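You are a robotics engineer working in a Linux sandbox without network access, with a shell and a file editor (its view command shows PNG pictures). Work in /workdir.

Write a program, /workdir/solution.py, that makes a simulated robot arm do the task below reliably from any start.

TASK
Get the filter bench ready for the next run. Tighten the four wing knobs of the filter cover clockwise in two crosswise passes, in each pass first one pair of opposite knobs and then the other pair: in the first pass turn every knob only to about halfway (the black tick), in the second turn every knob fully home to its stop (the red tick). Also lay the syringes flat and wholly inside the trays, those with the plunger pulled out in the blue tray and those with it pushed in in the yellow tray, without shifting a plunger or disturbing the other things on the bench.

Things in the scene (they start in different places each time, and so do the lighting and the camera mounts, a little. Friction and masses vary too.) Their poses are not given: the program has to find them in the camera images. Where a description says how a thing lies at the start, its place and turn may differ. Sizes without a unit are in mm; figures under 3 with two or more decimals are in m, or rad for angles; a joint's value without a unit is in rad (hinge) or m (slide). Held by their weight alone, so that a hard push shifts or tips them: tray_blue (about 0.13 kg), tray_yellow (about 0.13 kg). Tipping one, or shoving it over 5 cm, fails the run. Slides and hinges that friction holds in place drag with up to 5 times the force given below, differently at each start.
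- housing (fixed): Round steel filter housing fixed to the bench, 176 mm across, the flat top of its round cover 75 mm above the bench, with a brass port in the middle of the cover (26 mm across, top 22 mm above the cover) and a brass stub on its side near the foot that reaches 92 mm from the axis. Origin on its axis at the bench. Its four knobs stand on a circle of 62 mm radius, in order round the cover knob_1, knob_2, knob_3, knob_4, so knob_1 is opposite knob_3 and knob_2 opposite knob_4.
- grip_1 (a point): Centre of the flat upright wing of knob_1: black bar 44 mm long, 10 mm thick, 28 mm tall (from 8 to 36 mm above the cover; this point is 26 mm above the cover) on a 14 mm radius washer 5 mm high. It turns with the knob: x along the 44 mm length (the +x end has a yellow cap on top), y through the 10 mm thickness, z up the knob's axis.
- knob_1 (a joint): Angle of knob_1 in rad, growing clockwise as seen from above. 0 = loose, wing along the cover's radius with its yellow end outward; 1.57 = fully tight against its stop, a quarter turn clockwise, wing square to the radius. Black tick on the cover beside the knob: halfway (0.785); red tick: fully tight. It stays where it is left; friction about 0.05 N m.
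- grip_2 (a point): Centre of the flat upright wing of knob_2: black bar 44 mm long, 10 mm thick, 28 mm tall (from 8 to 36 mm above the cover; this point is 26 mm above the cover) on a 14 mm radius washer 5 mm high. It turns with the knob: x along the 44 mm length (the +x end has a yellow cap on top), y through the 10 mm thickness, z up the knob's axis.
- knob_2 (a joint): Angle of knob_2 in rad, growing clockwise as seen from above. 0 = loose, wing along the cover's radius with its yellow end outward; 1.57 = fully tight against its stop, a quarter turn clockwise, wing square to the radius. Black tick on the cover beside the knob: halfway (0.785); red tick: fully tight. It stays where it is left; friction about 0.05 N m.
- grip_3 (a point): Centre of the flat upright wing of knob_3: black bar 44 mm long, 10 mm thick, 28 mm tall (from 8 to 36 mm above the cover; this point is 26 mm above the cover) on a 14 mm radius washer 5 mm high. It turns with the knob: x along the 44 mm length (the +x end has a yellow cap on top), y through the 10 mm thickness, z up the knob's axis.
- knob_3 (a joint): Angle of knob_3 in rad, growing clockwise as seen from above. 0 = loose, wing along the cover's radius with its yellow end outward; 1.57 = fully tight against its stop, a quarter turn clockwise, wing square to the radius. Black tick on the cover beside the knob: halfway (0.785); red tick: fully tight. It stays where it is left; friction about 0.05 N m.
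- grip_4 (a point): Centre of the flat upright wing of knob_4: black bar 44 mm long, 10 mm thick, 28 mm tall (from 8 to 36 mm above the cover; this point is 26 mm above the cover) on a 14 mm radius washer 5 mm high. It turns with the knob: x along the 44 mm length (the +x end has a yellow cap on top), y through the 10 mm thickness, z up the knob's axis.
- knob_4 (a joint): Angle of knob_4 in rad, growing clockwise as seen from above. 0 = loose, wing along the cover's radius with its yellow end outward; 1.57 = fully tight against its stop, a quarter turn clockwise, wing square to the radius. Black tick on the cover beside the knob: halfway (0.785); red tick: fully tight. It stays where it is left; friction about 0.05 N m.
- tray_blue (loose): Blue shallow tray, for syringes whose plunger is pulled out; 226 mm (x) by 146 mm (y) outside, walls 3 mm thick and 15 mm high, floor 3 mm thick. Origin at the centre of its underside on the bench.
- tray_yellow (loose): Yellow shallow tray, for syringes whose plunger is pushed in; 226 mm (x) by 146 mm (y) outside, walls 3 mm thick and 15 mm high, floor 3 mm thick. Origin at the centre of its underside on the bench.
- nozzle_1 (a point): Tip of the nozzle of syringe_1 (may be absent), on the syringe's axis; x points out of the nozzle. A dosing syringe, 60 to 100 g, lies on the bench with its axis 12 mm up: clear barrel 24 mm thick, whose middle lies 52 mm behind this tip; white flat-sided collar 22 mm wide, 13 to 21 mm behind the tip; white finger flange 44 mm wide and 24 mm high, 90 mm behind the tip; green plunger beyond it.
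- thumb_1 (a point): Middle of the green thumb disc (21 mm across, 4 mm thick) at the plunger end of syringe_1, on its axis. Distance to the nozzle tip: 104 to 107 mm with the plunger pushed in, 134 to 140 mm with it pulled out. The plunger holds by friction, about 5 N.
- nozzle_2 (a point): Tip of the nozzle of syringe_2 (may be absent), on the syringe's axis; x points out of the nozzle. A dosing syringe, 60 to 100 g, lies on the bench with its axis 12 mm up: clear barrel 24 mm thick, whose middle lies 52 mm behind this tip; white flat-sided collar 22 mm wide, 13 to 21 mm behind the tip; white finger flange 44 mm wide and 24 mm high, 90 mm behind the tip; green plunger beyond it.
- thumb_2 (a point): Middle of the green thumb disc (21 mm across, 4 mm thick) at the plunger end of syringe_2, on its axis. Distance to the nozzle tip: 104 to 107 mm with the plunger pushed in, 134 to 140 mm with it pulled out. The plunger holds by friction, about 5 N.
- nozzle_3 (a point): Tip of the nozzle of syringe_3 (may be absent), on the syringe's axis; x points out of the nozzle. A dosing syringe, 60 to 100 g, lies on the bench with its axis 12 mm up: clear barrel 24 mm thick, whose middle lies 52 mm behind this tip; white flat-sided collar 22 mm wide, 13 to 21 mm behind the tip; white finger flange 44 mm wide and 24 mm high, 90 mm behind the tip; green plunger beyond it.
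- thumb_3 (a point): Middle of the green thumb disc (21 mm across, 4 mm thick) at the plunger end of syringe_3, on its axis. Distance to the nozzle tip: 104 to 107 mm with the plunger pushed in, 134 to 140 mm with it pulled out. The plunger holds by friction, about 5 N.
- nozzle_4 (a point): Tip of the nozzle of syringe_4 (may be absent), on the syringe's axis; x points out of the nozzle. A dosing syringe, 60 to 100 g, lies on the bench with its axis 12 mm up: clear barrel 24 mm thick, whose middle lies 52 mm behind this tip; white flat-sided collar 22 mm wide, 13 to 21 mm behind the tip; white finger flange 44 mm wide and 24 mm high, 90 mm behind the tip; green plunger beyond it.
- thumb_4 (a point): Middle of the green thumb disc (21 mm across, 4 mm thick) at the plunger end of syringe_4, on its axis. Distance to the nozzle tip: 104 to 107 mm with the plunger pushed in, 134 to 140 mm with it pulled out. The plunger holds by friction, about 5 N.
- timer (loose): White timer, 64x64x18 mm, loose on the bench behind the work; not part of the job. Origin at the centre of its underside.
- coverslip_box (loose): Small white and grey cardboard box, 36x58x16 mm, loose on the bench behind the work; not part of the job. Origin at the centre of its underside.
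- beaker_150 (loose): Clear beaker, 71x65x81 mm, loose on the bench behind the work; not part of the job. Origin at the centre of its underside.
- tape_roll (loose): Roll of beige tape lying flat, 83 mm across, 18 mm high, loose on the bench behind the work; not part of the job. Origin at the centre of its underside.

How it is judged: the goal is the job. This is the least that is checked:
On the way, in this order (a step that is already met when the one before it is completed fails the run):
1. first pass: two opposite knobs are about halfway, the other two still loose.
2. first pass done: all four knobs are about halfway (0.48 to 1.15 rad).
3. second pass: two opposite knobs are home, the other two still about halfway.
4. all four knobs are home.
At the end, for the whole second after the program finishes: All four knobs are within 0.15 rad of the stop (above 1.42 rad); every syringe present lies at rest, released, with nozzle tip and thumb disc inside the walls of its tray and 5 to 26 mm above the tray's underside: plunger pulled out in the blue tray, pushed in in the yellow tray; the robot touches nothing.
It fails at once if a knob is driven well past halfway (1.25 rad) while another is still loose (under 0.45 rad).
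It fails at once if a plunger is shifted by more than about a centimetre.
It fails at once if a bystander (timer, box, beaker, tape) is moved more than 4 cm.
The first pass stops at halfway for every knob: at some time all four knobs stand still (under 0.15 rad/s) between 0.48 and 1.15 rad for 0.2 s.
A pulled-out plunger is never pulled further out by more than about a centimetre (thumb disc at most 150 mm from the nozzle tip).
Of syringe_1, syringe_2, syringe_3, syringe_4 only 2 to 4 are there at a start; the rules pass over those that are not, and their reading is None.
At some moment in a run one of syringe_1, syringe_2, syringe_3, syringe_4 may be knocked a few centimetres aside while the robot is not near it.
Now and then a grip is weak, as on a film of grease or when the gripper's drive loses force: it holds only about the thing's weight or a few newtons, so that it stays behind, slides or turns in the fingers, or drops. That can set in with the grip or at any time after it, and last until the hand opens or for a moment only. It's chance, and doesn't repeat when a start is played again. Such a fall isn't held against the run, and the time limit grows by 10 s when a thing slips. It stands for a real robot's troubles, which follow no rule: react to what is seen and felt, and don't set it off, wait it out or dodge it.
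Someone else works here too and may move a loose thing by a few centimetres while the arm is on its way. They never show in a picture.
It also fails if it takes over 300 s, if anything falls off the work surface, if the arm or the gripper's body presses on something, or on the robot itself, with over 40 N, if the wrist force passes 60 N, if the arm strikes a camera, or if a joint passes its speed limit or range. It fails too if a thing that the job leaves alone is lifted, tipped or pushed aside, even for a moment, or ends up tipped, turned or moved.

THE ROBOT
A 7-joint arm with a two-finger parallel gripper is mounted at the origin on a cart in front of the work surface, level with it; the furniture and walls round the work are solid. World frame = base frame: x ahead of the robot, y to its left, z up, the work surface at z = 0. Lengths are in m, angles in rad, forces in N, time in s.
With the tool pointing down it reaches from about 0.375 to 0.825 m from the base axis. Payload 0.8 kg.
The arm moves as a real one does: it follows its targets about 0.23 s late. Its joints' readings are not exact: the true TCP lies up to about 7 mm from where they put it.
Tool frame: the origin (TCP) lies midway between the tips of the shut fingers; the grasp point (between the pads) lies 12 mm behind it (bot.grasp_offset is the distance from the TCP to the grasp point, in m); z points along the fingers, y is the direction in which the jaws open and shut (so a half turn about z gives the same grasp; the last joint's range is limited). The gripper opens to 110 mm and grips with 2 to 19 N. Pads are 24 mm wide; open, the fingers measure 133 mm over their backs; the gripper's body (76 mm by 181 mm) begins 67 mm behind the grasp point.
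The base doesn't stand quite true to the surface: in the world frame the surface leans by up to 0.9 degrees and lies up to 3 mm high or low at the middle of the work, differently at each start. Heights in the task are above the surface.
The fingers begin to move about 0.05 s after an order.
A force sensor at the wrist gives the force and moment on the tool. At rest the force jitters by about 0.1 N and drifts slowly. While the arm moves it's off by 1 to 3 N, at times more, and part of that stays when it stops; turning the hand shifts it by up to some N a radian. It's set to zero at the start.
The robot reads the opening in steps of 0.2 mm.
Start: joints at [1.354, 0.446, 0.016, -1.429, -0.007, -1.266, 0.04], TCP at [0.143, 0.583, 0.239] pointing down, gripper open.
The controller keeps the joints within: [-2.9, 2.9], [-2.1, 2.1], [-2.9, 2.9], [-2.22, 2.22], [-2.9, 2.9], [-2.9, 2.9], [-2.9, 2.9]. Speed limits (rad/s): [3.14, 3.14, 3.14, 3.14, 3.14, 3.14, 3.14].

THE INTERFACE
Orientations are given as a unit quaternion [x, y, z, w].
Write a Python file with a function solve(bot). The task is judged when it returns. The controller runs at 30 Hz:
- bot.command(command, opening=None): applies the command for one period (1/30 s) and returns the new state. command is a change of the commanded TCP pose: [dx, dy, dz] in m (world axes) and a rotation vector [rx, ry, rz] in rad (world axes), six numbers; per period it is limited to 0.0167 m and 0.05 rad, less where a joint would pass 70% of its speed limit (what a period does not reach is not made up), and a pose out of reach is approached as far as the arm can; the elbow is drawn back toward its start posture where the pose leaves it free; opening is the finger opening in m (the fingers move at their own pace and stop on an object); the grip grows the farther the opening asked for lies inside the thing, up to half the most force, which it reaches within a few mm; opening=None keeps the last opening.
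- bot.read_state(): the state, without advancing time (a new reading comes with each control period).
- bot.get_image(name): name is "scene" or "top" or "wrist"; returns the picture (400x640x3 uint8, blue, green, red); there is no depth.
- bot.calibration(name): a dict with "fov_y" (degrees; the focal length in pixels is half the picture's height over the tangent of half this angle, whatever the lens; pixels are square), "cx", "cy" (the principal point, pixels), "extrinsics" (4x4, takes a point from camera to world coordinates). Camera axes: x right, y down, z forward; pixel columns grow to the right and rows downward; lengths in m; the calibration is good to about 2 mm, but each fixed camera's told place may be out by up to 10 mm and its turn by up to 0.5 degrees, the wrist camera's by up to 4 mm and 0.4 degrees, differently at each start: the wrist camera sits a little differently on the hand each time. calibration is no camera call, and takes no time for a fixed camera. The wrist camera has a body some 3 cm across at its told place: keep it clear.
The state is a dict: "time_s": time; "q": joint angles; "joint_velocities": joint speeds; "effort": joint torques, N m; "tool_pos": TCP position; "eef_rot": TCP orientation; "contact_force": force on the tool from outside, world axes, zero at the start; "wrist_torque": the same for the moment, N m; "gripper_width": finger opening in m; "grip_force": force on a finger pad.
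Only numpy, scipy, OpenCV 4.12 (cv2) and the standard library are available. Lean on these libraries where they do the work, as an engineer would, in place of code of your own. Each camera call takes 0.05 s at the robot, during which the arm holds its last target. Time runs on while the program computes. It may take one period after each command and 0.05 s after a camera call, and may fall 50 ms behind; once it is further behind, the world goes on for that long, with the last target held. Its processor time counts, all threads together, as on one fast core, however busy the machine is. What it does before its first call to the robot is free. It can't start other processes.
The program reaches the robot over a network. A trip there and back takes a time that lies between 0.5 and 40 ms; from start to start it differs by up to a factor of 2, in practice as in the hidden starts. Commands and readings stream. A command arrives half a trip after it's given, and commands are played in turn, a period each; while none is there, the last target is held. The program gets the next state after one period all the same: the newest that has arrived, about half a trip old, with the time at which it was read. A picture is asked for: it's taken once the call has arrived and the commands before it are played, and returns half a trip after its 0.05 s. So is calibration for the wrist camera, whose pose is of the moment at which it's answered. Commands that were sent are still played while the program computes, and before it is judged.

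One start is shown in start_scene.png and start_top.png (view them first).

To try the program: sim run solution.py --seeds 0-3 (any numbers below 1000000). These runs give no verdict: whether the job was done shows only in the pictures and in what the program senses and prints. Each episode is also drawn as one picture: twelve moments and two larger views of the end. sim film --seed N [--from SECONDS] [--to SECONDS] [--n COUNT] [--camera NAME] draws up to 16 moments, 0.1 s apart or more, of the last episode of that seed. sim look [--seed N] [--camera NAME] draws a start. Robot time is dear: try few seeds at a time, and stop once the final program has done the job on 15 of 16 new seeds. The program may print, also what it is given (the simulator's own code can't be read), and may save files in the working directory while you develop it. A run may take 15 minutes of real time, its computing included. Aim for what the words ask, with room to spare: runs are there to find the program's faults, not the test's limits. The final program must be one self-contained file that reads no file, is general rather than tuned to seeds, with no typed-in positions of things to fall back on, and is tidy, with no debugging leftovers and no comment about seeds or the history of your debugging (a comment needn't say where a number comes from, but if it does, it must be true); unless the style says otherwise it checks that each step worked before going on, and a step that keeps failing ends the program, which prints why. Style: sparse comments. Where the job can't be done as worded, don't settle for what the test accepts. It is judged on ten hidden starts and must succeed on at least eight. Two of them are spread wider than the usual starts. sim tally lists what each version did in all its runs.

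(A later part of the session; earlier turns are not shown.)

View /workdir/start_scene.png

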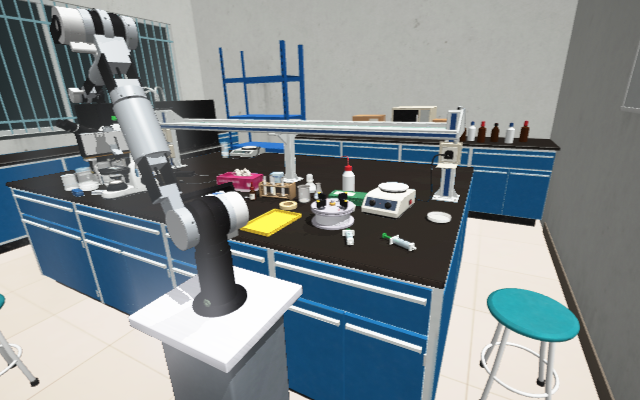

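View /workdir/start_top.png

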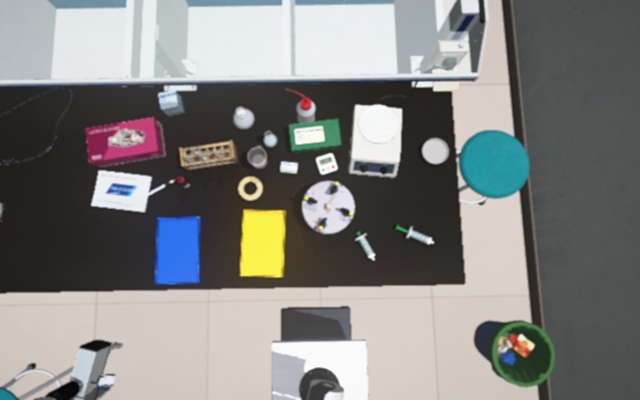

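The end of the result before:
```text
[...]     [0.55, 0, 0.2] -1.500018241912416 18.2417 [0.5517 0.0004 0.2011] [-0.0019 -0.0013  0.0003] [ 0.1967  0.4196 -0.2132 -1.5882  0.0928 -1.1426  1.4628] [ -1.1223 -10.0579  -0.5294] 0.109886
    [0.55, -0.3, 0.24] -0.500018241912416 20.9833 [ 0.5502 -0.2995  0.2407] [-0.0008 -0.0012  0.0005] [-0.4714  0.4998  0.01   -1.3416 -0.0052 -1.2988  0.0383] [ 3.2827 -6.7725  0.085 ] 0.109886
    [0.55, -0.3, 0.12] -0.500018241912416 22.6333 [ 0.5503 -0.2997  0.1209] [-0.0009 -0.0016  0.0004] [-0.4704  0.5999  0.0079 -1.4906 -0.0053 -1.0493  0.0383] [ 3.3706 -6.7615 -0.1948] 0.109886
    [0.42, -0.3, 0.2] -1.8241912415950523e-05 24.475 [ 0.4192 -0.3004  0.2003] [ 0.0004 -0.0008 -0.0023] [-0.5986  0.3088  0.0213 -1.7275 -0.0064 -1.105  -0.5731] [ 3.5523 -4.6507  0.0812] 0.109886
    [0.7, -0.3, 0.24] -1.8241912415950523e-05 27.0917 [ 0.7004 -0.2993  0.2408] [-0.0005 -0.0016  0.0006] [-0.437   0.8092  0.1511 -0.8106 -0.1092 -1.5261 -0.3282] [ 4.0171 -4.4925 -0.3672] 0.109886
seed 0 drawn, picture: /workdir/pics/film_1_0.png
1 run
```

```bash
cd /workdir; python3 -c "
import cv2,numpy as np,pickle
from scipy.spatial.transform import Rotation as R
np.set_printoptions(precision=4,suppress=True)
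log,sh=pickle.load(open('d/ex1.pkl','rb'))
I=[s['im'] for s in sh[2:]]
print(len(I))
cv2.imwrite('m.png',np.vstack([np.hstack(I[k:k+3]) for k in range(0,12,3)]))
for s in sh:
  if s['n']=='wrist':
    T=np.eye(4);T[:3,:3]=R.from_quat(s['s']['eef_rot']).as_matrix();T[:3,3]=s['s']['tool_pos']
    print((np.linalg.inv(T)@s['cal']['extrinsics'])[:3].ravel())
"
```

View /workdir/m.png

```text
12
[ 0.0001 -0.9564 -0.292   0.0782  1.     -0.0002  0.0009  0.0211 -0.0009
 -0.292   0.9564 -0.1514]
[ 0.0001 -0.9564 -0.292   0.0782  1.     -0.0002  0.0009  0.0211 -0.0009
 -0.292   0.9564 -0.1515]
[ 0.0001 -0.9564 -0.292   0.0782  1.     -0.0002  0.0009  0.0211 -0.0009
 -0.292   0.9564 -0.1514]
[ 0.0001 -0.9564 -0.292   0.0782  1.     -0.0002  0.0009  0.0211 -0.0009
 -0.292   0.9564 -0.1514]
[ 0.0001 -0.9564 -0.292   0.0782  1.     -0.0002  0.0009  0.0211 -0.0009
 -0.292   0.9564 -0.1514]
[ 0.0001 -0.9564 -0.292   0.0782  1.     -0.0002  0.0009  0.0211 -0.0009
 -0.292   0.9564 -0.1514]
[ 0.0001 -0.9564 -0.292   0.0782  1.     -0.0002  0.0009  0.0211 -0.0009
 -0.292   0.9564 -0.1514]
[ 0.0001 -0.9564 -0.292   0.0782  1.     -0.0002  0.0009  0.0211 -0.0009
 -0.292   0.9564 -0.1514]
[ 0.0001 -0.9564 -0.292   0.0782  1.     -0.0002  0.0009  0.0211 -0.0009
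 -0.292   0.9564 -0.1514]
[ 0.0001 -0.9564 -0.292   0.0782  1.     -0.0002  0.001   0.0211 -0.001
 -0.292   0.9564 -0.1514]
[ 0.0001 -0.9564 -0.292   0.0782  1.     -0.0002  0.0009  0.0211 -0.0009
 -0.292   0.9564 -0.1514]
```

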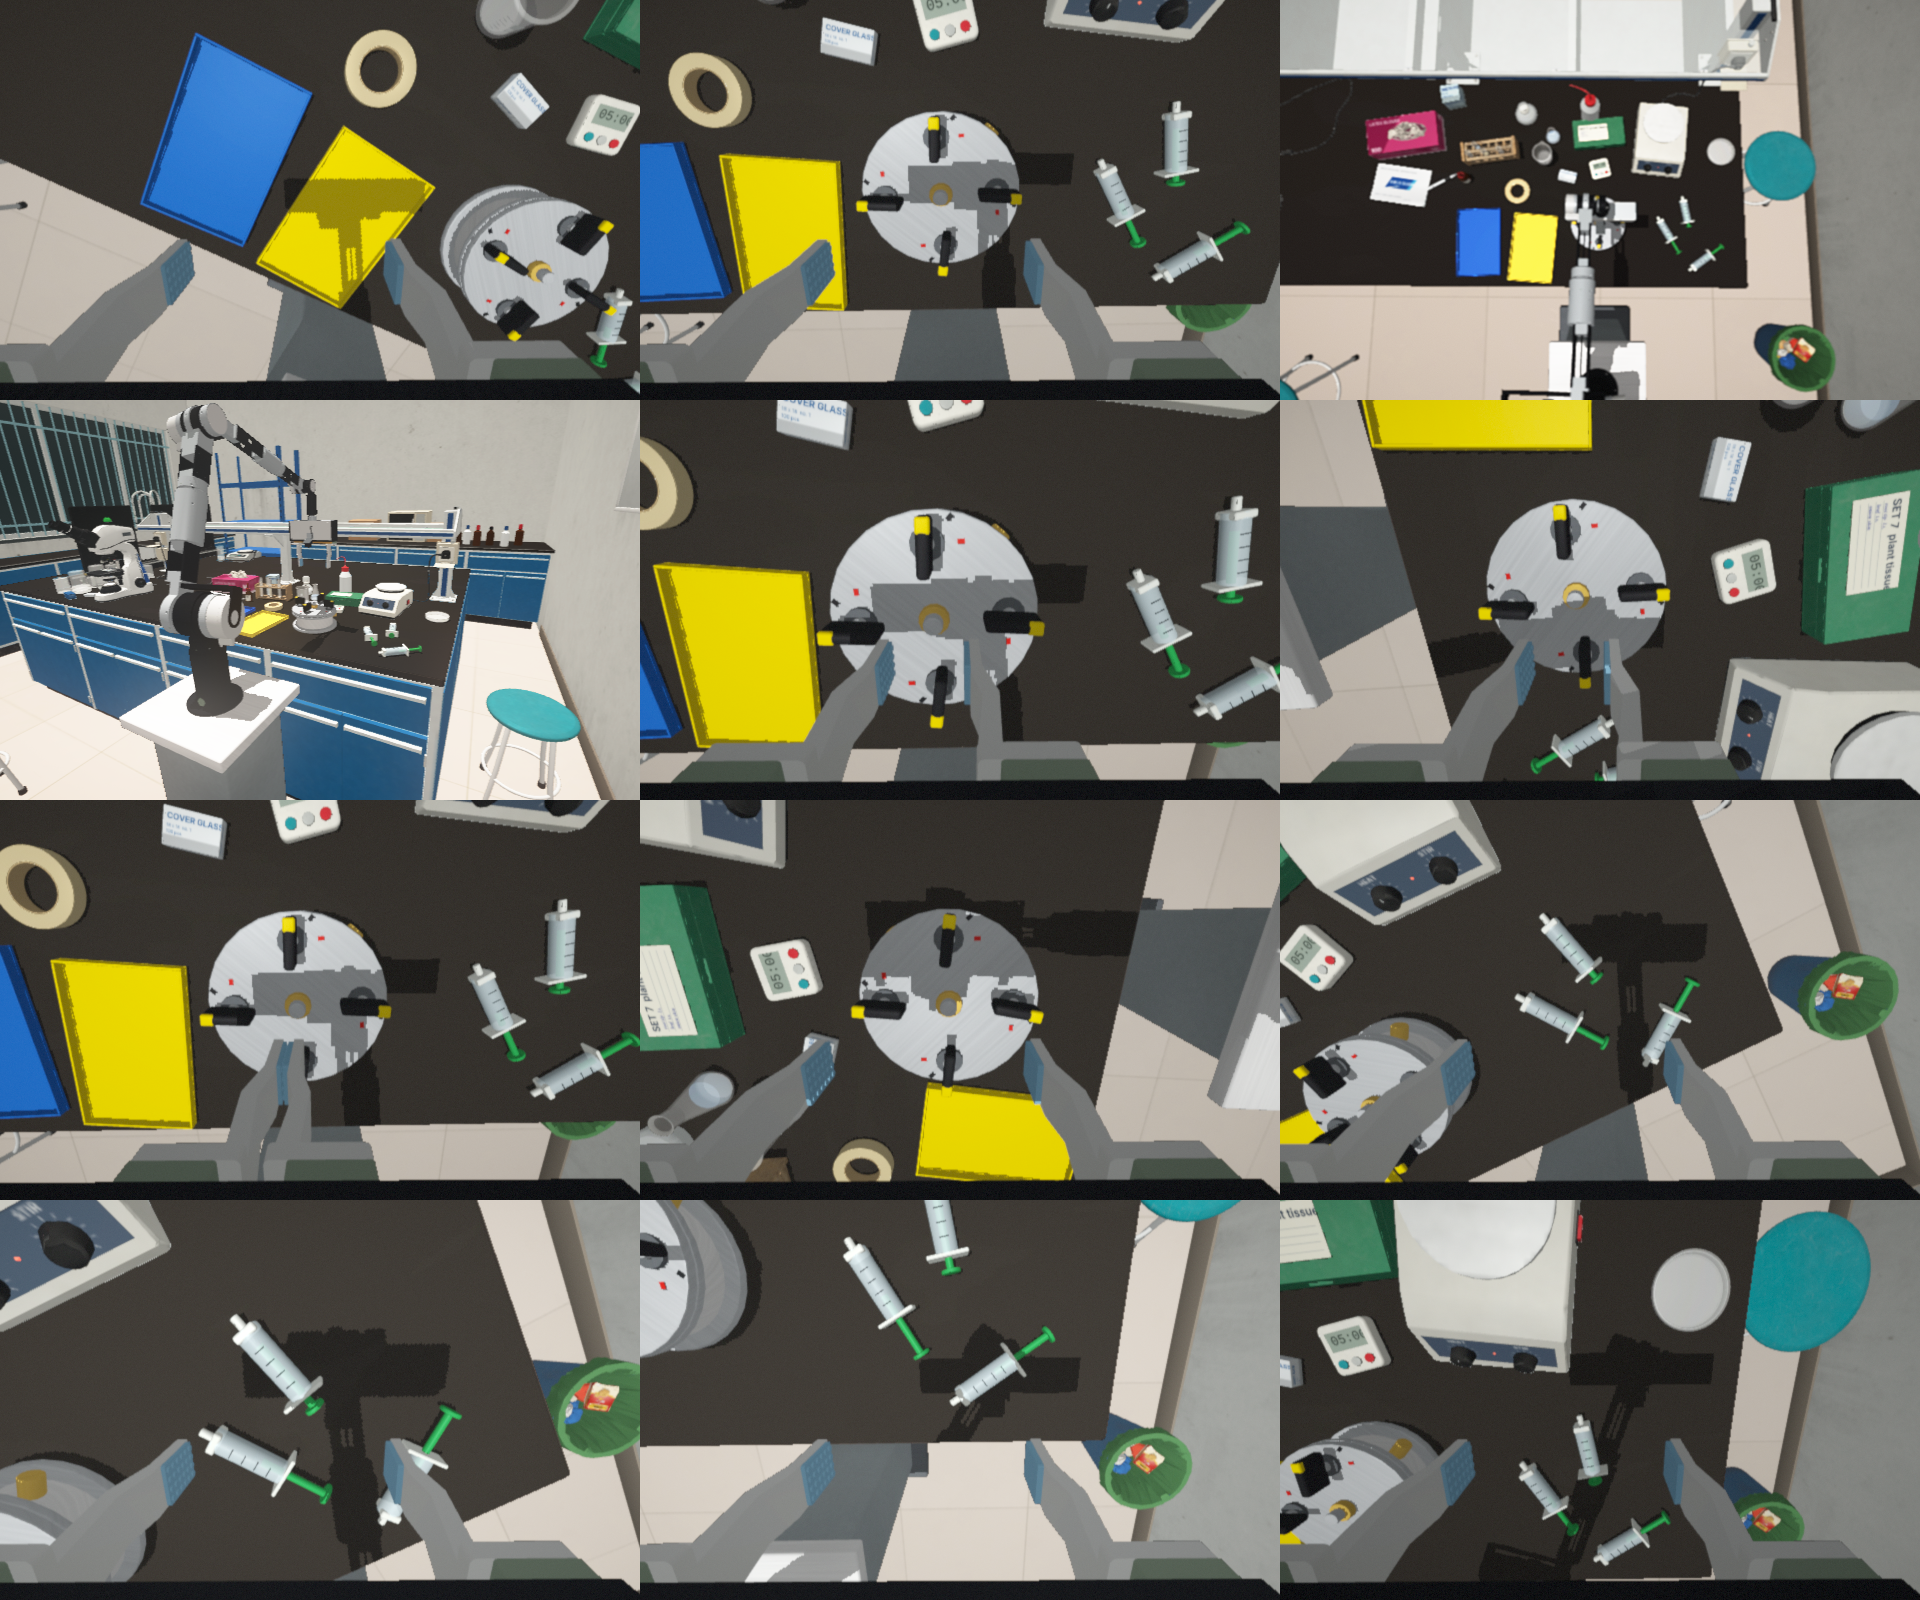

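```bash
cd /workdir; python3 -c "
import cv2,numpy as np,pickle
log,sh=pickle.load(open('d/ex1.pkl','rb'))
z=lambda im,k:cv2.resize(im,None,fx=k,fy=k,interpolation=cv2.INTER_CUBIC)
a=z(sh[6]['im'][90:390,160:420],3); b=z(sh[11]['im'][90:390,180:480],3); c=z(sh[5]['im'][70:170,270:350],9)
cv2.imwrite('m.png',np.hstack([a,b,c]))
"; for s in $(seq 8 47); do sim look --seed $s --camera top; done | tail -1
```

View /workdir/m.png

```text
picture: /workdir/pics/look_50.png
```

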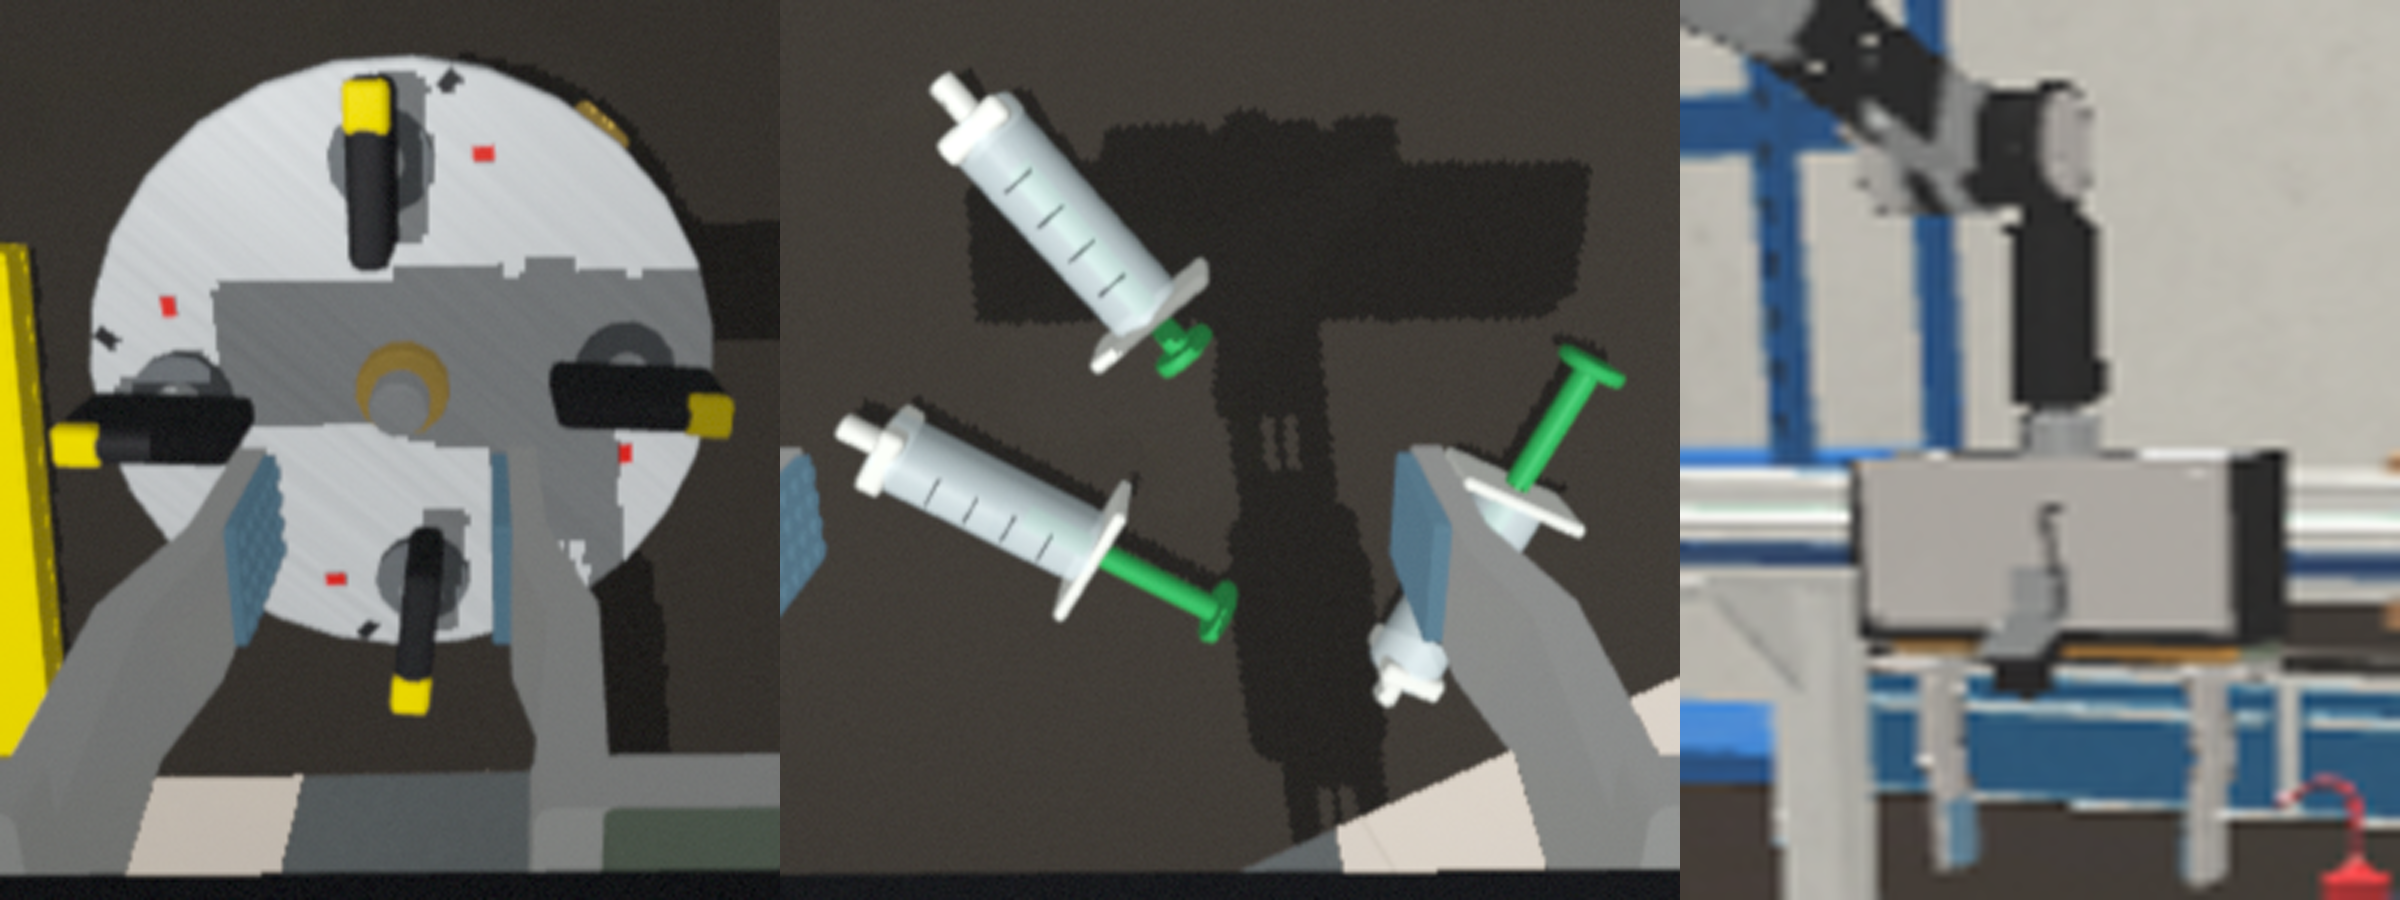

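```bash
cd /workdir; python3 -c "
import cv2,numpy as np
I=[cv2.imread(f'pics/look_{i}.png')[120:310,120:500] for i in range(11,51)]
for k,i in enumerate(I): cv2.putText(i,str(k+8),(2,185),0,.5,(0,0,255),2)
cv2.imwrite('m.png',np.vstack([np.hstack(I[k:k+5]) for k in range(0,40,5)]))"
```

View /workdir/m.png

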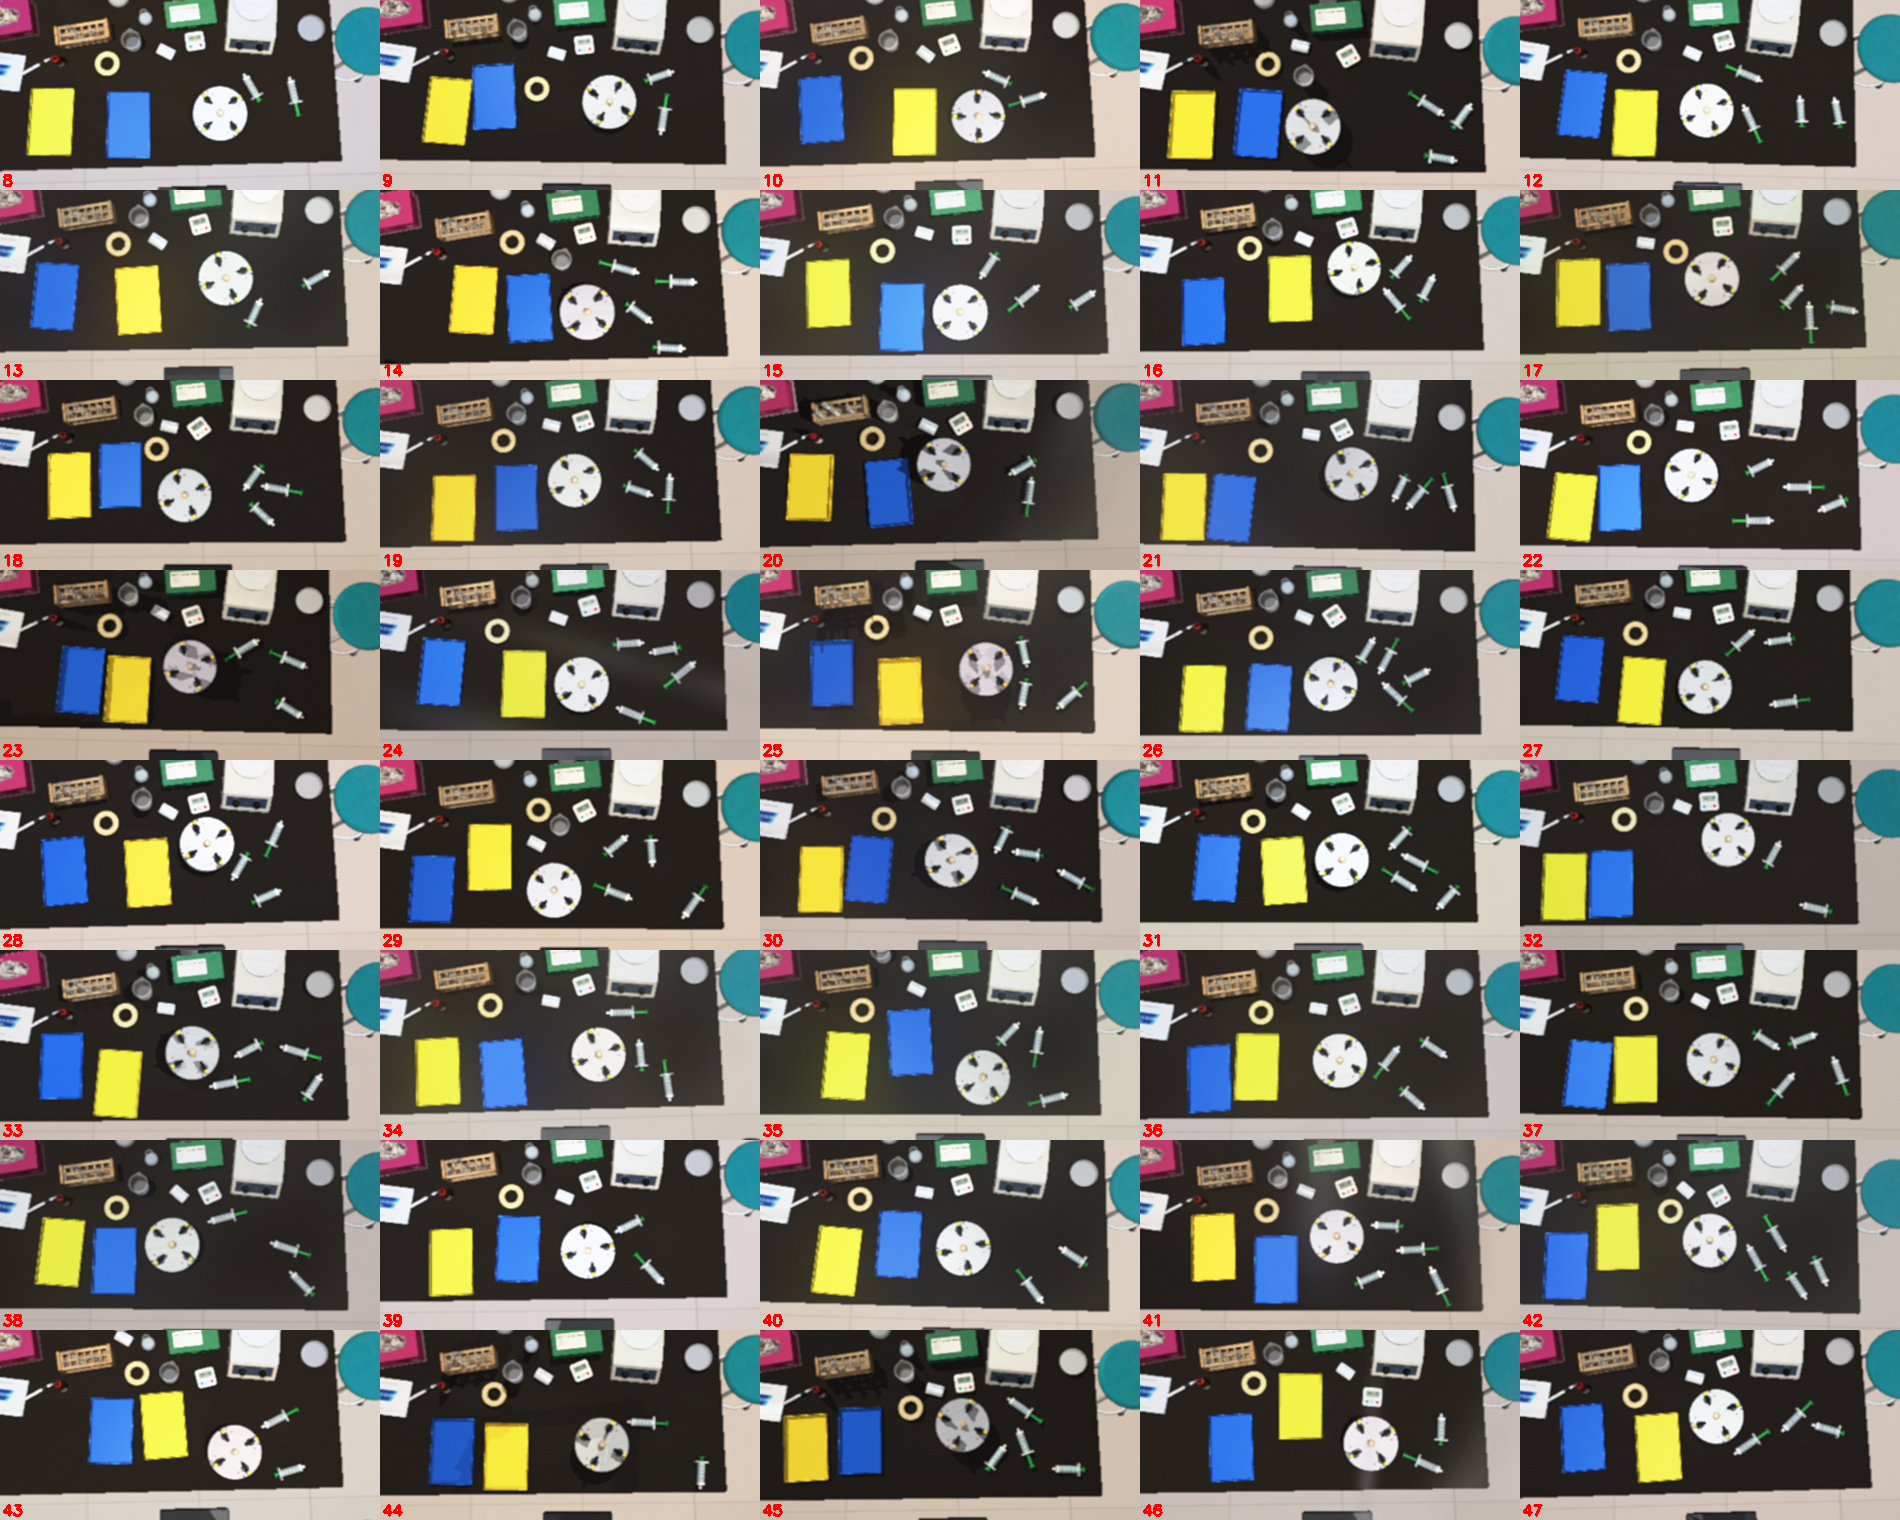

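```bash
cd /workdir; cat > a1.py <<'E'
import cv2,numpy as np,pickle
from scipy.spatial.transform import Rotation as R
from scipy.optimize import least_squares
np.set_printoptions(precision=4,suppress=True,linewidth=150)
log,sh=pickle.load(open('d/ex1.pkl','rb'))
def blobs(m,lo,hi):
    n,l,st,c=cv2.connectedComponentsWithStats(m.astype(np.uint8))
    return np.array([c[i] for i in range(1,n) if lo<=st[i,4]<=hi])
def back(s,uv,z):
    c=s['cal'];f=200/np.tan(np.radians(c['fov_y'])/2);T=c['extrinsics']
    d=np.c_[(uv-[c['cx'],c['cy']])/f,np.ones(len(uv))]@T[:3,:3].T
    return T[:3,3]+d*((z-T[2,3])/d[:,2])[:,None]
V=[]
for k in (2,3,6,7,8,9):
    s=sh[k];h=cv2.cvtColor(s['im'],cv2.COLOR_BGR2HSV).astype(int)
    red=blobs(((h[...,0]<8)|(h[...,0]>172))&(h[...,1]>100)&(h[...,2]>70),6,90)
    yel=blobs((h[...,0]>23)&(h[...,0]<35)&(h[...,1]>170)&(h[...,2]>80),40,500)
    a=back(s,red,.075);b=back(s,yel,.111)
    c0=np.array([.565,-.01])
    ia=np.linalg.norm(a[:,:2]-c0,axis=1)<.1;ib=np.linalg.norm(b[:,:2]-c0,axis=1)<.11
    a=a[ia];b=b[ib];print(k,a[:,:2].ravel(),b[:,:2].ravel())
    V.append((s,red[ia],yel[ib],np.round(np.arctan2(*(a[:,:2]-c0).T[::-1])/1.57+.3).astype(int)%4,np.round(np.arctan2(*(b[:,:2]-c0).T[::-1])/1.57).astype(int)%4))
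def res(p,dist):
    o=[]
    for s,r,y,ir,iy in V:
        c=s['cal'];f=200/np.tan(np.radians(c['fov_y'])/2);T=c['extrinsics']
        Rc=T[:3,:3]@R.from_rotvec(p[3:6]).as_matrix();t=T[:3,3]+T[:3,:3]@p[:3]
        H=R.from_rotvec([p[10],p[11],0])*R.from_euler('z',p[9])
        an=np.arange(4)*np.pi/2
        tk=np.c_[.062*np.cos(an)+p[12]*np.sin(an),.062*np.sin(an)-p[12]*np.cos(an),np.zeros(4)]
        cp=np.c_[.062*np.cos(an)+p[13]*np.cos(an-p[16:20]),.062*np.sin(an)+p[13]*np.sin(an-p[16:20]),np.full(4,p[14])]
        X=(H.apply(np.r_[tk[ir],cp[iy]])+p[6:9]-t)@Rc
        u=X[:,:2]/X[:,2:];u=u*(1+dist*p[15]*(u**2).sum(1,keepdims=True))
        o.append((u*f+[c['cx']-.5*0,c['cy']]-np.r_[r,y]).ravel())
    return np.r_[np.concatenate(o),p[:3]/.003*.4,p[3:6]/.005*.4,p[10:12]/.01*.4,p[15]]
for dist in (0,1):
    p=np.zeros(20);p[6:9]=.565,-.01,.075;p[12:15]=.03,.017,.036
    r=least_squares(res,p,args=(dist,),loss='soft_l1',f_scale=.5);print(r.x,r.cost);print(np.round(r.fun,1))
E
python3 a1.py; python3 - <<'E'
import cv2,numpy as np,pickle
log,sh=pickle.load(open('/workdir/d/ex1.pkl','rb'))
for k,xs,r0,r1 in((0,range(10,440,30),260,300),(3,range(215,370,15),290,330),(12,range(0,450,30),225,260)):
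    g=sh[k]['im'].mean(2);e=[]
    for x in xs:
        d=np.diff(g[r0:r1,x-2:x+3].mean(1));i=d.argmax();w=d[max(i-2,0):i+3].clip(0);e.append(r0+(w*np.arange(max(i-2,0),max(i-2,0)+len(w))).sum()/w.sum())
    print(np.round(e,1))
E
```

```text
2 [ 0.5652  0.0607  0.4774  0.0195  0.5196 -0.0661] [ 0.621   0.0023  0.5397  0.0747  0.5458 -0.079   0.4647 -0.0031]
3 [ 0.6049 -0.0193  0.5623  0.0694  0.5167 -0.0612  0.4743  0.0272] [ 0.6186  0.0067  0.5438 -0.0757  0.5363  0.0832  0.4607  0.0012]
6 [ 0.6043 -0.0197  0.5615  0.0698  0.5162 -0.0618  0.4731  0.0269] [ 0.6185  0.0065  0.5437 -0.0765  0.5355  0.0836  0.4593  0.0009]
7 [ 0.5688  0.0637  0.48    0.0213  0.6111 -0.0248  0.5227 -0.0668] [ 0.5428  0.0775  0.6251  0.0027  0.4663 -0.0033  0.5492 -0.081 ]
8 [ 0.6041 -0.0194  0.5615  0.0697  0.5159 -0.0615] [ 0.618   0.0064  0.5433 -0.0759  0.5353  0.0831]
9 [ 0.5213 -0.0551  0.61   -0.0122  0.4787  0.0337  0.5678  0.0769] [ 0.5472 -0.0693  0.6239  0.0138  0.4646  0.007 ]
[-0.0032 -0.0037 -0.001   0.001   0.0073  0.0048  0.5454  0.0044  0.0816  0.0695  0.0113 -0.007   0.0271  0.016   0.034  -0.      0.1277  0.1828
  0.2347  0.126 ] 3.485722200486478
[-0.  -0.  -0.1 -0.1  0.1 -0.   0.7  0.4 -0.5 -0.1 -0.  -0.5  0.   0.5 -0.3  0.4 -0.2  0.2 -0.2  0.  -0.   0.2 -0.3 -0.  -0.1  0.3  0.2  0.1 -0.1
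  0.  -0.  -0.2 -0.1 -0.   0.1  0.1 -0.   0.2 -0.  -0.2  0.1  0.6  0.4  0.1  0.  -0.3 -0.1  0.1 -0.1 -0.  -0.2  0.1 -0.2  0.1  0.  -0.1  0.   1.
  0.2  0.4  0.3 -0.3 -0.  -0.3 -0.1 -0.3 -0.1 -0.4 -0.5 -0.8  0.1 -0.2  0.  -0.6  0.2  0.3  0.2 -0.2 -0.2 -0.1  0.4 -0.2  0.  -0.4  0.6  0.1 -0.2
  0.5 -0.4 -0.5 -0.1  0.1  0.6  0.4  0.5 -0.3 -0. ]
[-0.0029 -0.0034 -0.001   0.0016  0.0061  0.0049  0.5454  0.0044  0.0818  0.0689  0.0101 -0.0077  0.0271  0.0159  0.0342 -0.003   0.1326  0.182
  0.2299  0.1196] 3.388186663618159
[ 0.  -0.   0.  -0.1  0.  -0.1  0.6  0.5 -0.4 -0.1 -0.2 -0.6  0.1  0.5 -0.3  0.4 -0.1  0.2 -0.2  0.1  0.   0.2 -0.2  0.  -0.1  0.3  0.2  0.1 -0.1
  0.1 -0.1 -0.2 -0.1 -0.1  0.2  0.2 -0.   0.2 -0.1 -0.2  0.1  0.6  0.3  0.1 -0.  -0.3 -0.1  0.1 -0.  -0.1 -0.1  0.1 -0.2  0.1 -0.1 -0.1  0.   1.1
  0.2  0.4  0.3 -0.2 -0.  -0.4 -0.  -0.3 -0.1 -0.4 -0.5 -0.8  0.1 -0.1 -0.  -0.6  0.2  0.3  0.2 -0.2 -0.1 -0.1  0.4 -0.2 -0.1 -0.4  0.6  0.1 -0.1
  0.5 -0.4 -0.5 -0.1  0.1  0.5  0.4  0.4 -0.3 -0. ]
[284.4 284.4 284.4 284.4 284.9 285.5 285.4 285.4 285.4 285.4 286.4 286.4
 286.4 286.4 286.5]
[310.1 309.  309.  309.  308.9 308.4 308.3 308.  307.9 307.4 306.9]
[  nan 245.  245.  244.  244.  244.  238.2 242.8 242.4 241.8 241.3 241.
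 241.  237.7 240. ]
<stdin>:6: RuntimeWarning: Mean of empty slice.
numpy/_core/_methods.py:136: RuntimeWarning: invalid value encountered in divide
  ret = um.true_divide(
```

```bash
cd /workdir; cat > ex2.py <<'E'
import numpy as np, cv2, pickle
from scipy.spatial.transform import Rotation as R
def solve(bot):
    np.set_printoptions(precision=4,suppress=True,linewidth=160)
    s=bot.read_state()
    log=[];shots=[]
    P=np.array(s['tool_pos']);Q=R.from_quat(s['eef_rot'])
    def snap(n='wrist'):
        shots.append(dict(n=n,im=bot.get_image(n),cal=bot.calibration(n),s=bot.read_state()))
    def cmd(d,r,op=None):
        nonlocal P,Q
        s=bot.command(np.r_[d,r],op);P=P+d;Q=R.from_rotvec(r)*Q;log.append((P+0,Q.as_quat(),s));return s
    Z=np.zeros(3)
    def go(p,yaw,op=None,v=0.3,w=1.,roll=0,wait=18,show=0):
        Qt=R.from_euler('z',yaw)*R.from_euler('x',np.pi+roll)
        d=np.array(p)-P; r=(Qt*Q.inv()).as_rotvec()
        n=int(max(np.linalg.norm(d)/v,np.linalg.norm(r)/w,0.3)*30*1.5)+1
        u=np.linspace(0,1,n+1);u=u*u*(3-2*u)
        for i,k in enumerate(list(np.diff(u))+[0]*wait):
            s=cmd(d*k,r*k,op)
            if show and i%show==0: pr(s)
        return s
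    def pr(s): print('%.2f'%s['time_s'],(s['tool_pos']-P)*1e3,'z%.4f'%s['tool_pos'][2],'yaw %.3f'%R.from_quat(s['eef_rot']).as_euler('ZYX')[0],np.round(s['contact_force'],1),np.round(s['wrist_torque'],3),'%.4f %.1f'%(s['gripper_width'],s['grip_force']))
    def touch(show):
        f0=log[-1][2]['contact_force']
        for i in range(200):
            s=cmd(np.array([0,0,-.0005]),Z)
            if show and i%4==0: pr(s)
            if s['contact_force'][2]-f0[2]>4:break
        pr(s)
        for i in range(10):
            s=cmd(Z,Z)
            if show:pr(s)
        pr(s)
    go([.5,.1,.24],0.2,.035,wait=0)
    h=np.array([.5454,.0044]);a=.0695
    k=h+.062*np.array([np.cos(a),np.sin(a)])
    go([*k,.15],a-.13);snap()
    go([*k,.097],a-.13,v=.1);snap()
    print('close')
    go([*k,.097],a-.13,0.,wait=10,show=2);snap()
    print('turn')
    go([*k,.097],a-.8,0.,w=.7,show=4);snap()
    go([*k,.097],a-.8,0.035,wait=5,show=3)
    go([*k,.15],a-.8,v=.15,wait=0)
    go([.52,0,.17],0,.1);snap()
    go([.45,-.17,.16],0,.034,wait=0)
    go([.43,-.17,.03],0,.034,show=5)
    print('touch');touch(1)
    for roll in(.35,-.35):
        go([.43,-.19,.04],0,roll=0,wait=0)
        go([.43,-.19,.025],0,roll=roll);touch(0)
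    go([.43,-.19,.04],0,wait=0);go([.43,-.19,.02],0);touch(0)
    pickle.dump((log,shots),open('d/ex2.pkl','wb'))
E
sim run ex2.py --seeds 0
```

```text
seed 0: ran (27.53 s)
  peaks (forces smoothed over 0.04 s; joint_speed as a share of its limit): {'wrist_N': 42.72, 'joint_speed': 0.36}
  printed:
    close
    6.08 [-0.2214  0.2834 -1.0809] z0.0959 yaw -0.060 [ 3.9 -4.2 -0.4] [-0.172 -0.138 -0.045] 0.0351 0.0
    6.15 [-0.299   0.289  -1.3573] z0.0956 yaw -0.060 [ 4.  -4.5 -0.4] [-0.172 -0.139 -0.043] 0.0334 0.0
    6.22 [-0.2774  0.2765 -1.1633] z0.0958 yaw -0.061 [ 3.9 -5.1 -0.2] [-0.183 -0.15  -0.052] 0.0262 0.0
    6.28 [-0.1485  0.2621 -0.6805] z0.0963 yaw -0.061 [ 3.4 -4.6 -0.4] [-0.167 -0.152 -0.045] 0.0174 0.0
    6.35 [-0.0879 -0.7863 -0.3669] z0.0966 yaw -0.060 [ 5.1 -4.3 -2. ] [ 0.058 -0.338  0.026] 0.0104 9.4
    6.42 [-0.1158 -0.7368 -0.355 ] z0.0966 yaw -0.061 [ 5.  -6.1 -3.2] [-0.341 -0.398  0.049] 0.0104 9.3
    6.48 [-0.1202 -0.7372 -0.3284] z0.0967 yaw -0.061 [ 5.3 -6.5 -3.9] [-0.412 -0.465  0.052] 0.0104 9.3
    6.55 [-0.1286 -0.7253 -0.3237] z0.0967 yaw -0.061 [ 5.7 -6.9 -4.8] [-0.465 -0.53   0.054] 0.0104 9.3
    6.62 [-0.1692 -0.7092 -0.298 ] z0.0967 yaw -0.061 [ 6.  -6.8 -5.6] [-0.482 -0.586  0.055] 0.0102 9.4
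    6.68 [-0.1832 -0.7076 -0.2964] z0.0967 yaw -0.061 [ 6.5 -7.3 -6.5] [-0.534 -0.647  0.053] 0.0102 9.4
    6.75 [-0.1844 -0.6946 -0.2699] z0.0967 yaw -0.061 [ 6.8 -7.4 -7.1] [-0.59  -0.698  0.046] 0.0102 9.4
    6.82 [-0.1838 -0.6858 -0.2595] z0.0967 yaw -0.061 [ 7.  -7.7 -8.2] [-0.636 -0.758  0.059] 0.0102 9.4
    turn
    6.96 [-0.2209 -0.682  -0.2276] z0.0968 yaw -0.062 [ 7.3 -8.3 -9.9] [-0.724 -0.861  0.055] 0.0102 9.4
    7.09 [-0.2226 -0.6771 -0.2267] z0.0968 yaw -0.063 [ 7.1 -8.2 -9.8] [-0.722 -0.864  0.057] 0.0102 9.4
    7.22 [-0.2196 -0.674  -0.2232] z0.0968 yaw -0.074 [ 7.5 -8.3 -9.9] [-0.736 -0.873  0.055] 0.0102 9.4
    7.36 [-0.2228 -0.682  -0.2233] z0.0968 yaw -0.104 [ 7.5 -8.9 -9.7] [-0.759 -0.863  0.058] 0.0102 9.4
    7.49 [-0.2855 -0.6425 -0.172 ] z0.0968 yaw -0.156 [  9.4  -9.2 -14. ] [-0.841 -1.265  0.048] 0.0100 9.5
    7.62 [-0.661 -0.565  0.286] z0.0973 yaw -0.225 [ 11.   -9.6 -16.8] [-0.848 -1.542  0.057] 0.0100 9.5
    7.76 [-0.7395 -0.5329  0.2799] z0.0973 yaw -0.306 [ 14.   -9.7 -14.8] [-0.862 -2.068  0.055] 0.0100 9.5
    7.89 [-0.7131 -0.4967  0.26  ] z0.0973 yaw -0.393 [ 13.1  -9.8 -13.4] [-0.839 -1.765  0.041] 0.0100 9.5
    8.03 [-0.7177 -0.4603  0.2439] z0.0972 yaw -0.481 [ 12.5 -10.6 -14.6] [-0.848 -1.77   0.038] 0.0100 9.5
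    8.16 [-0.7126 -0.4311  0.2326] z0.0972 yaw -0.562 [ 11.9 -11.3 -13.9] [-0.864 -1.76   0.042] 0.0100 9.5
    8.29 [-0.711  -0.4     0.2285] z0.0972 yaw -0.632 [ 12.5 -11.4 -13.9] [-0.885 -1.751  0.034] 0.0100 9.5
    8.43 [-0.7011 -0.3822  0.2267] z0.0972 yaw -0.683 [ 11.8 -11.8 -13.5] [-0.88  -1.744  0.026] 0.0100 9.5
    8.56 [-0.6998 -0.366   0.2322] z0.0972 yaw -0.713 [ 11.9 -11.6 -13.6] [-0.857 -1.739  0.031] 0.0100 9.5
    8.69 [-0.675  -0.3792  0.2133] z0.0972 yaw -0.726 [ 10.5 -11.2 -11.6] [-0.765 -1.525  0.034] 0.0100 9.5
    8.82 [-0.6549 -0.3934  0.1305] z0.0971 yaw -0.729 [  8.4 -10.7  -4.1] [-0.657 -1.131  0.017] 0.0100 9.5
    8.96 [-0.6076 -0.3897  0.1706] z0.0972 yaw -0.731 [  6.5 -11.2  -5.5] [-0.715 -0.782  0.025] 0.0100 9.5
    9.11 [-0.5809 -0.3849  0.192 ] z0.0972 yaw -0.731 [  4.7 -11.6  -6.6] [-0.791 -0.518  0.032] 0.0100 9.5
    9.21 [-0.6755  1.261   0.8774] z0.0979 yaw -0.731 [ 2.2 -8.4 -0.5] [-0.277 -0.107 -0.071] 0.0149 0.0
    9.31 [-0.2503  2.7101  1.5546] z0.0986 yaw -0.729 [ 2.8 -7.9  0.1] [-0.278 -0.113 -0.076] 0.0277 0.0
    9.41 [0.0232 2.2018 1.6114] z0.0986 yaw -0.729 [ 2.5 -7.7  0.3] [-0.28  -0.096 -0.077] 0.0341 0.0
    9.51 [0.5825 1.5106 1.6008] z0.0986 yaw -0.729 [ 2.8 -7.7 -0.5] [-0.293 -0.109 -0.077] 0.0349 0.0
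    9.61 [1.0921 1.0549 1.6835] z0.0987 yaw -0.730 [ 3.1 -8.   0.2] [-0.293 -0.097 -0.081] 0.0351 0.0
    9.71 [1.4598 0.7483 1.7882] z0.0988 yaw -0.730 [ 2.7 -8.  -0.2] [-0.302 -0.099 -0.079] 0.0351 0.0
    12.98 [11.1944 25.6167  3.2306] z0.1623 yaw 0.001 [ 3.6 -5.7  0.4] [-0.2   -0.122 -0.041] 0.0341 0.0
    13.15 [ 7.6844  7.3278 28.3659] z0.1603 yaw 0.000 [ 4.5 -5.  -0. ] [-0.186 -0.144 -0.045] 0.0341 0.0
    13.32 [11.3543  2.1997 58.3913] z0.1437 yaw 0.002 [ 4.1 -5.1  0.7] [-0.157 -0.122 -0.046] 0.0341 0.0
    13.48 [11.5215  0.4491 62.066 ] z0.1056 yaw 0.001 [ 2.4 -3.4  0.2] [-0.153 -0.132 -0.047] 0.0341 0.0
    13.65 [ 5.5015 -1.3657 34.5585] z0.0646 yaw -0.003 [ 2.8 -4.4 -1.2] [-0.161 -0.127 -0.053] 0.0341 0.0
    13.82 [ 0.2794 -1.7682 11.0093] z0.0410 yaw -0.004 [ 3.  -5.3 -0.7] [-0.175 -0.127 -0.054] 0.0341 0.0
    13.98 [ 0.4753 -0.6829  4.122 ] z0.0341 yaw -0.002 [ 3.3 -4.3  0.8] [-0.152 -0.14  -0.045] 0.0341 0.0
    14.15 [ 0.5126 -0.12    2.0477] z0.0320 yaw -0.000 [ 3.7 -3.8 -0. ] [-0.157 -0.135 -0.044] 0.0341 0.0
    touch
    14.25 [0.4187 0.0418 1.9863] z0.0315 yaw -0.000 [ 3.7 -4.4  0.1] [-0.166 -0.133 -0.044] 0.0341 0.0
    14.38 [0.3485 0.1542 3.4078] z0.0309 yaw -0.000 [ 3.7 -4.7  0. ] [-0.169 -0.138 -0.047] 0.0341 0.0
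    14.52 [0.2745 0.2316 4.0555] z0.0296 yaw -0.000 [ 3.8 -4.2  0.3] [-0.173 -0.141 -0.039] 0.0341 0.0
    14.65 [0.1826 0.2932 4.1868] z0.0277 yaw -0.000 [ 3.7 -4.6 -0.2] [-0.169 -0.14  -0.057] 0.0341 0.0
    14.78 [0.1506 0.3034 4.2281] z0.0257 yaw -0.000 [ 3.9 -4.3  0.2] [-0.165 -0.145 -0.041] 0.0341 0.0
    14.92 [0.1561 0.3171 4.2486] z0.0237 yaw -0.000 [ 4.  -4.9 -0.4] [-0.173 -0.145 -0.05 ] 0.0341 0.0
    15.05 [0.1594 0.321  4.272 ] z0.0218 yaw -0.000 [ 3.6 -4.8  0.5] [-0.167 -0.135 -0.047] 0.0341 0.0
    15.18 [0.1504 0.3329 4.2675] z0.0198 yaw -0.000 [ 3.6 -4.1  0.1] [-0.165 -0.133 -0.041] 0.0341 0.0
    15.32 [0.1632 0.3293 4.2728] z0.0178 yaw 0.000 [ 3.7 -4.7 -0.1] [-0.168 -0.141 -0.041] 0.0341 0.0
    15.45 [0.1709 0.3281 4.2784] z0.0158 yaw -0.000 [ 4.  -4.1  0.1] [-0.161 -0.136 -0.048] 0.0341 0.0
    15.58 [0.1648 0.3322 4.2757] z0.0138 yaw -0.000 [ 4.  -4.9 -0.1] [-0.168 -0.156 -0.042] 0.0341 0.0
    15.72 [0.1661 0.3282 4.2795] z0.0118 yaw -0.000 [ 4.4 -4.1  0.3] [-0.146 -0.159 -0.054] 0.0341 0.0
    15.85 [0.1635 0.33   4.2772] z0.0098 yaw 0.000 [ 3.6 -4.3  0. ] [-0.163 -0.135 -0.044] 0.0341 0.0
    15.98 [0.16   0.3213 4.2826] z0.0078 yaw -0.000 [ 3.9 -4.  -0.1] [-0.155 -0.138 -0.044] 0.0341 0.0
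    16.12 [0.1716 0.3275 4.2804] z0.0058 yaw -0.000 [ 4.  -4.3  0.1] [-0.158 -0.14  -0.047] 0.0341 0.0
    16.25 [0.1817 0.3244 4.6572] z0.0042 yaw 0.000 [ 2.1 -3.2 14.1] [0.432 0.203 0.006] 0.0341 6.9
    16.25 [0.1817 0.3244 4.6572] z0.0042 yaw 0.000 [ 2.1 -3.2 14.1] [0.432 0.203 0.006] 0.0341 6.9
    16.28 [0.1716 0.3149 4.653 ] z0.0042 yaw 0.000 [ 1.2 -2.7 15. ] [0.474 0.285 0.007] 0.0341 7.5
    16.32 [0.1793 0.3203 4.6364] z0.0041 yaw 0.001 [ 0.2 -2.3 16.7] [0.598 0.468 0.026] 0.0341 8.2
    16.35 [0.1951 0.3033 4.6099] z0.0041 yaw 0.001 [-0.7 -1.9 21.4] [0.796 0.652 0.043] 0.0341 10.5
    16.38 [0.2087 0.307  4.5977] z0.0041 yaw 0.001 [-1.6 -1.6 23.8] [0.923 0.802 0.055] 0.0341 11.7
    16.42 [0.2023 0.3057 4.59  ] z0.0041 yaw 0.001 [-2.1 -1.5 25.3] [1.011 0.937 0.065] 0.0341 12.5
    16.45 [0.2169 0.3035 4.5789] z0.0041 yaw 0.001 [-2.7 -1.  26.5] [1.083 1.035 0.078] 0.0341 13.2
    16.48 [0.2145 0.3013 4.5703] z0.0041 yaw 0.001 [-2.9 -1.  27.6] [1.143 1.114 0.091] 0.0341 13.7
    16.52 [0.2253 0.2962 4.5732] z0.0041 yaw 0.001 [-3.5 -0.6 28.6] [1.182 1.187 0.09 ] 0.0341 14.1
    16.55 [0.2166 0.2917 4.5656] z0.0041 yaw 0.001 [-3.7 -0.4 29. ] [1.204 1.23  0.103] 0.0341 14.4
    16.58 [0.2234 0.2896 4.5668] z0.0041 yaw 0.002 [-3.8 -0.5 29.4] [1.229 1.26  0.095] 0.0341 14.6
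    16.58 [0.2234 0.2896 4.5668] z0.0041 yaw 0.002 [-3.8 -0.5 29.4] [1.229 1.26  0.095] 0.0341 14.6
    19.35 [ 1.6389 -0.6044  4.9192] z0.0124 yaw -0.001 [ 3.9 -5.2  5.3] [-0.196 -0.135 -0.098] 0.0341 3.0
    19.68 [ 1.6961 -0.6714  4.6667] z0.0122 yaw -0.001 [ 0.3 -3.1 20.5] [0.744 0.521 0.063] 0.0339 10.2
    22.58 [ 0.1989 -0.0453  4.9576] z0.0115 yaw 0.001 [ 2.7 -1.3  9. ] [ 0.253  0.07  -0.049] 0.0341 4.6
    22.92 [ 0.2782 -0.089   4.6213] z0.0111 yaw 0.002 [-4.3  6.1 31.4] [ 0.633  1.399 -0.368] 0.0341 15.7
    25.88 [0.7323 0.4235 4.5902] z0.0041 yaw 0.001 [ 2.4 -3.2  9.3] [ 0.293  0.158 -0.003] 0.0341 4.2
    26.22 [0.7765 0.4341 4.4729] z0.0040 yaw 0.003 [-3.5 -1.7 27. ] [0.95  1.183 0.092] 0.0341 13.5
seed 0 drawn, picture: /workdir/pics/film_2_0.png
1 run
```

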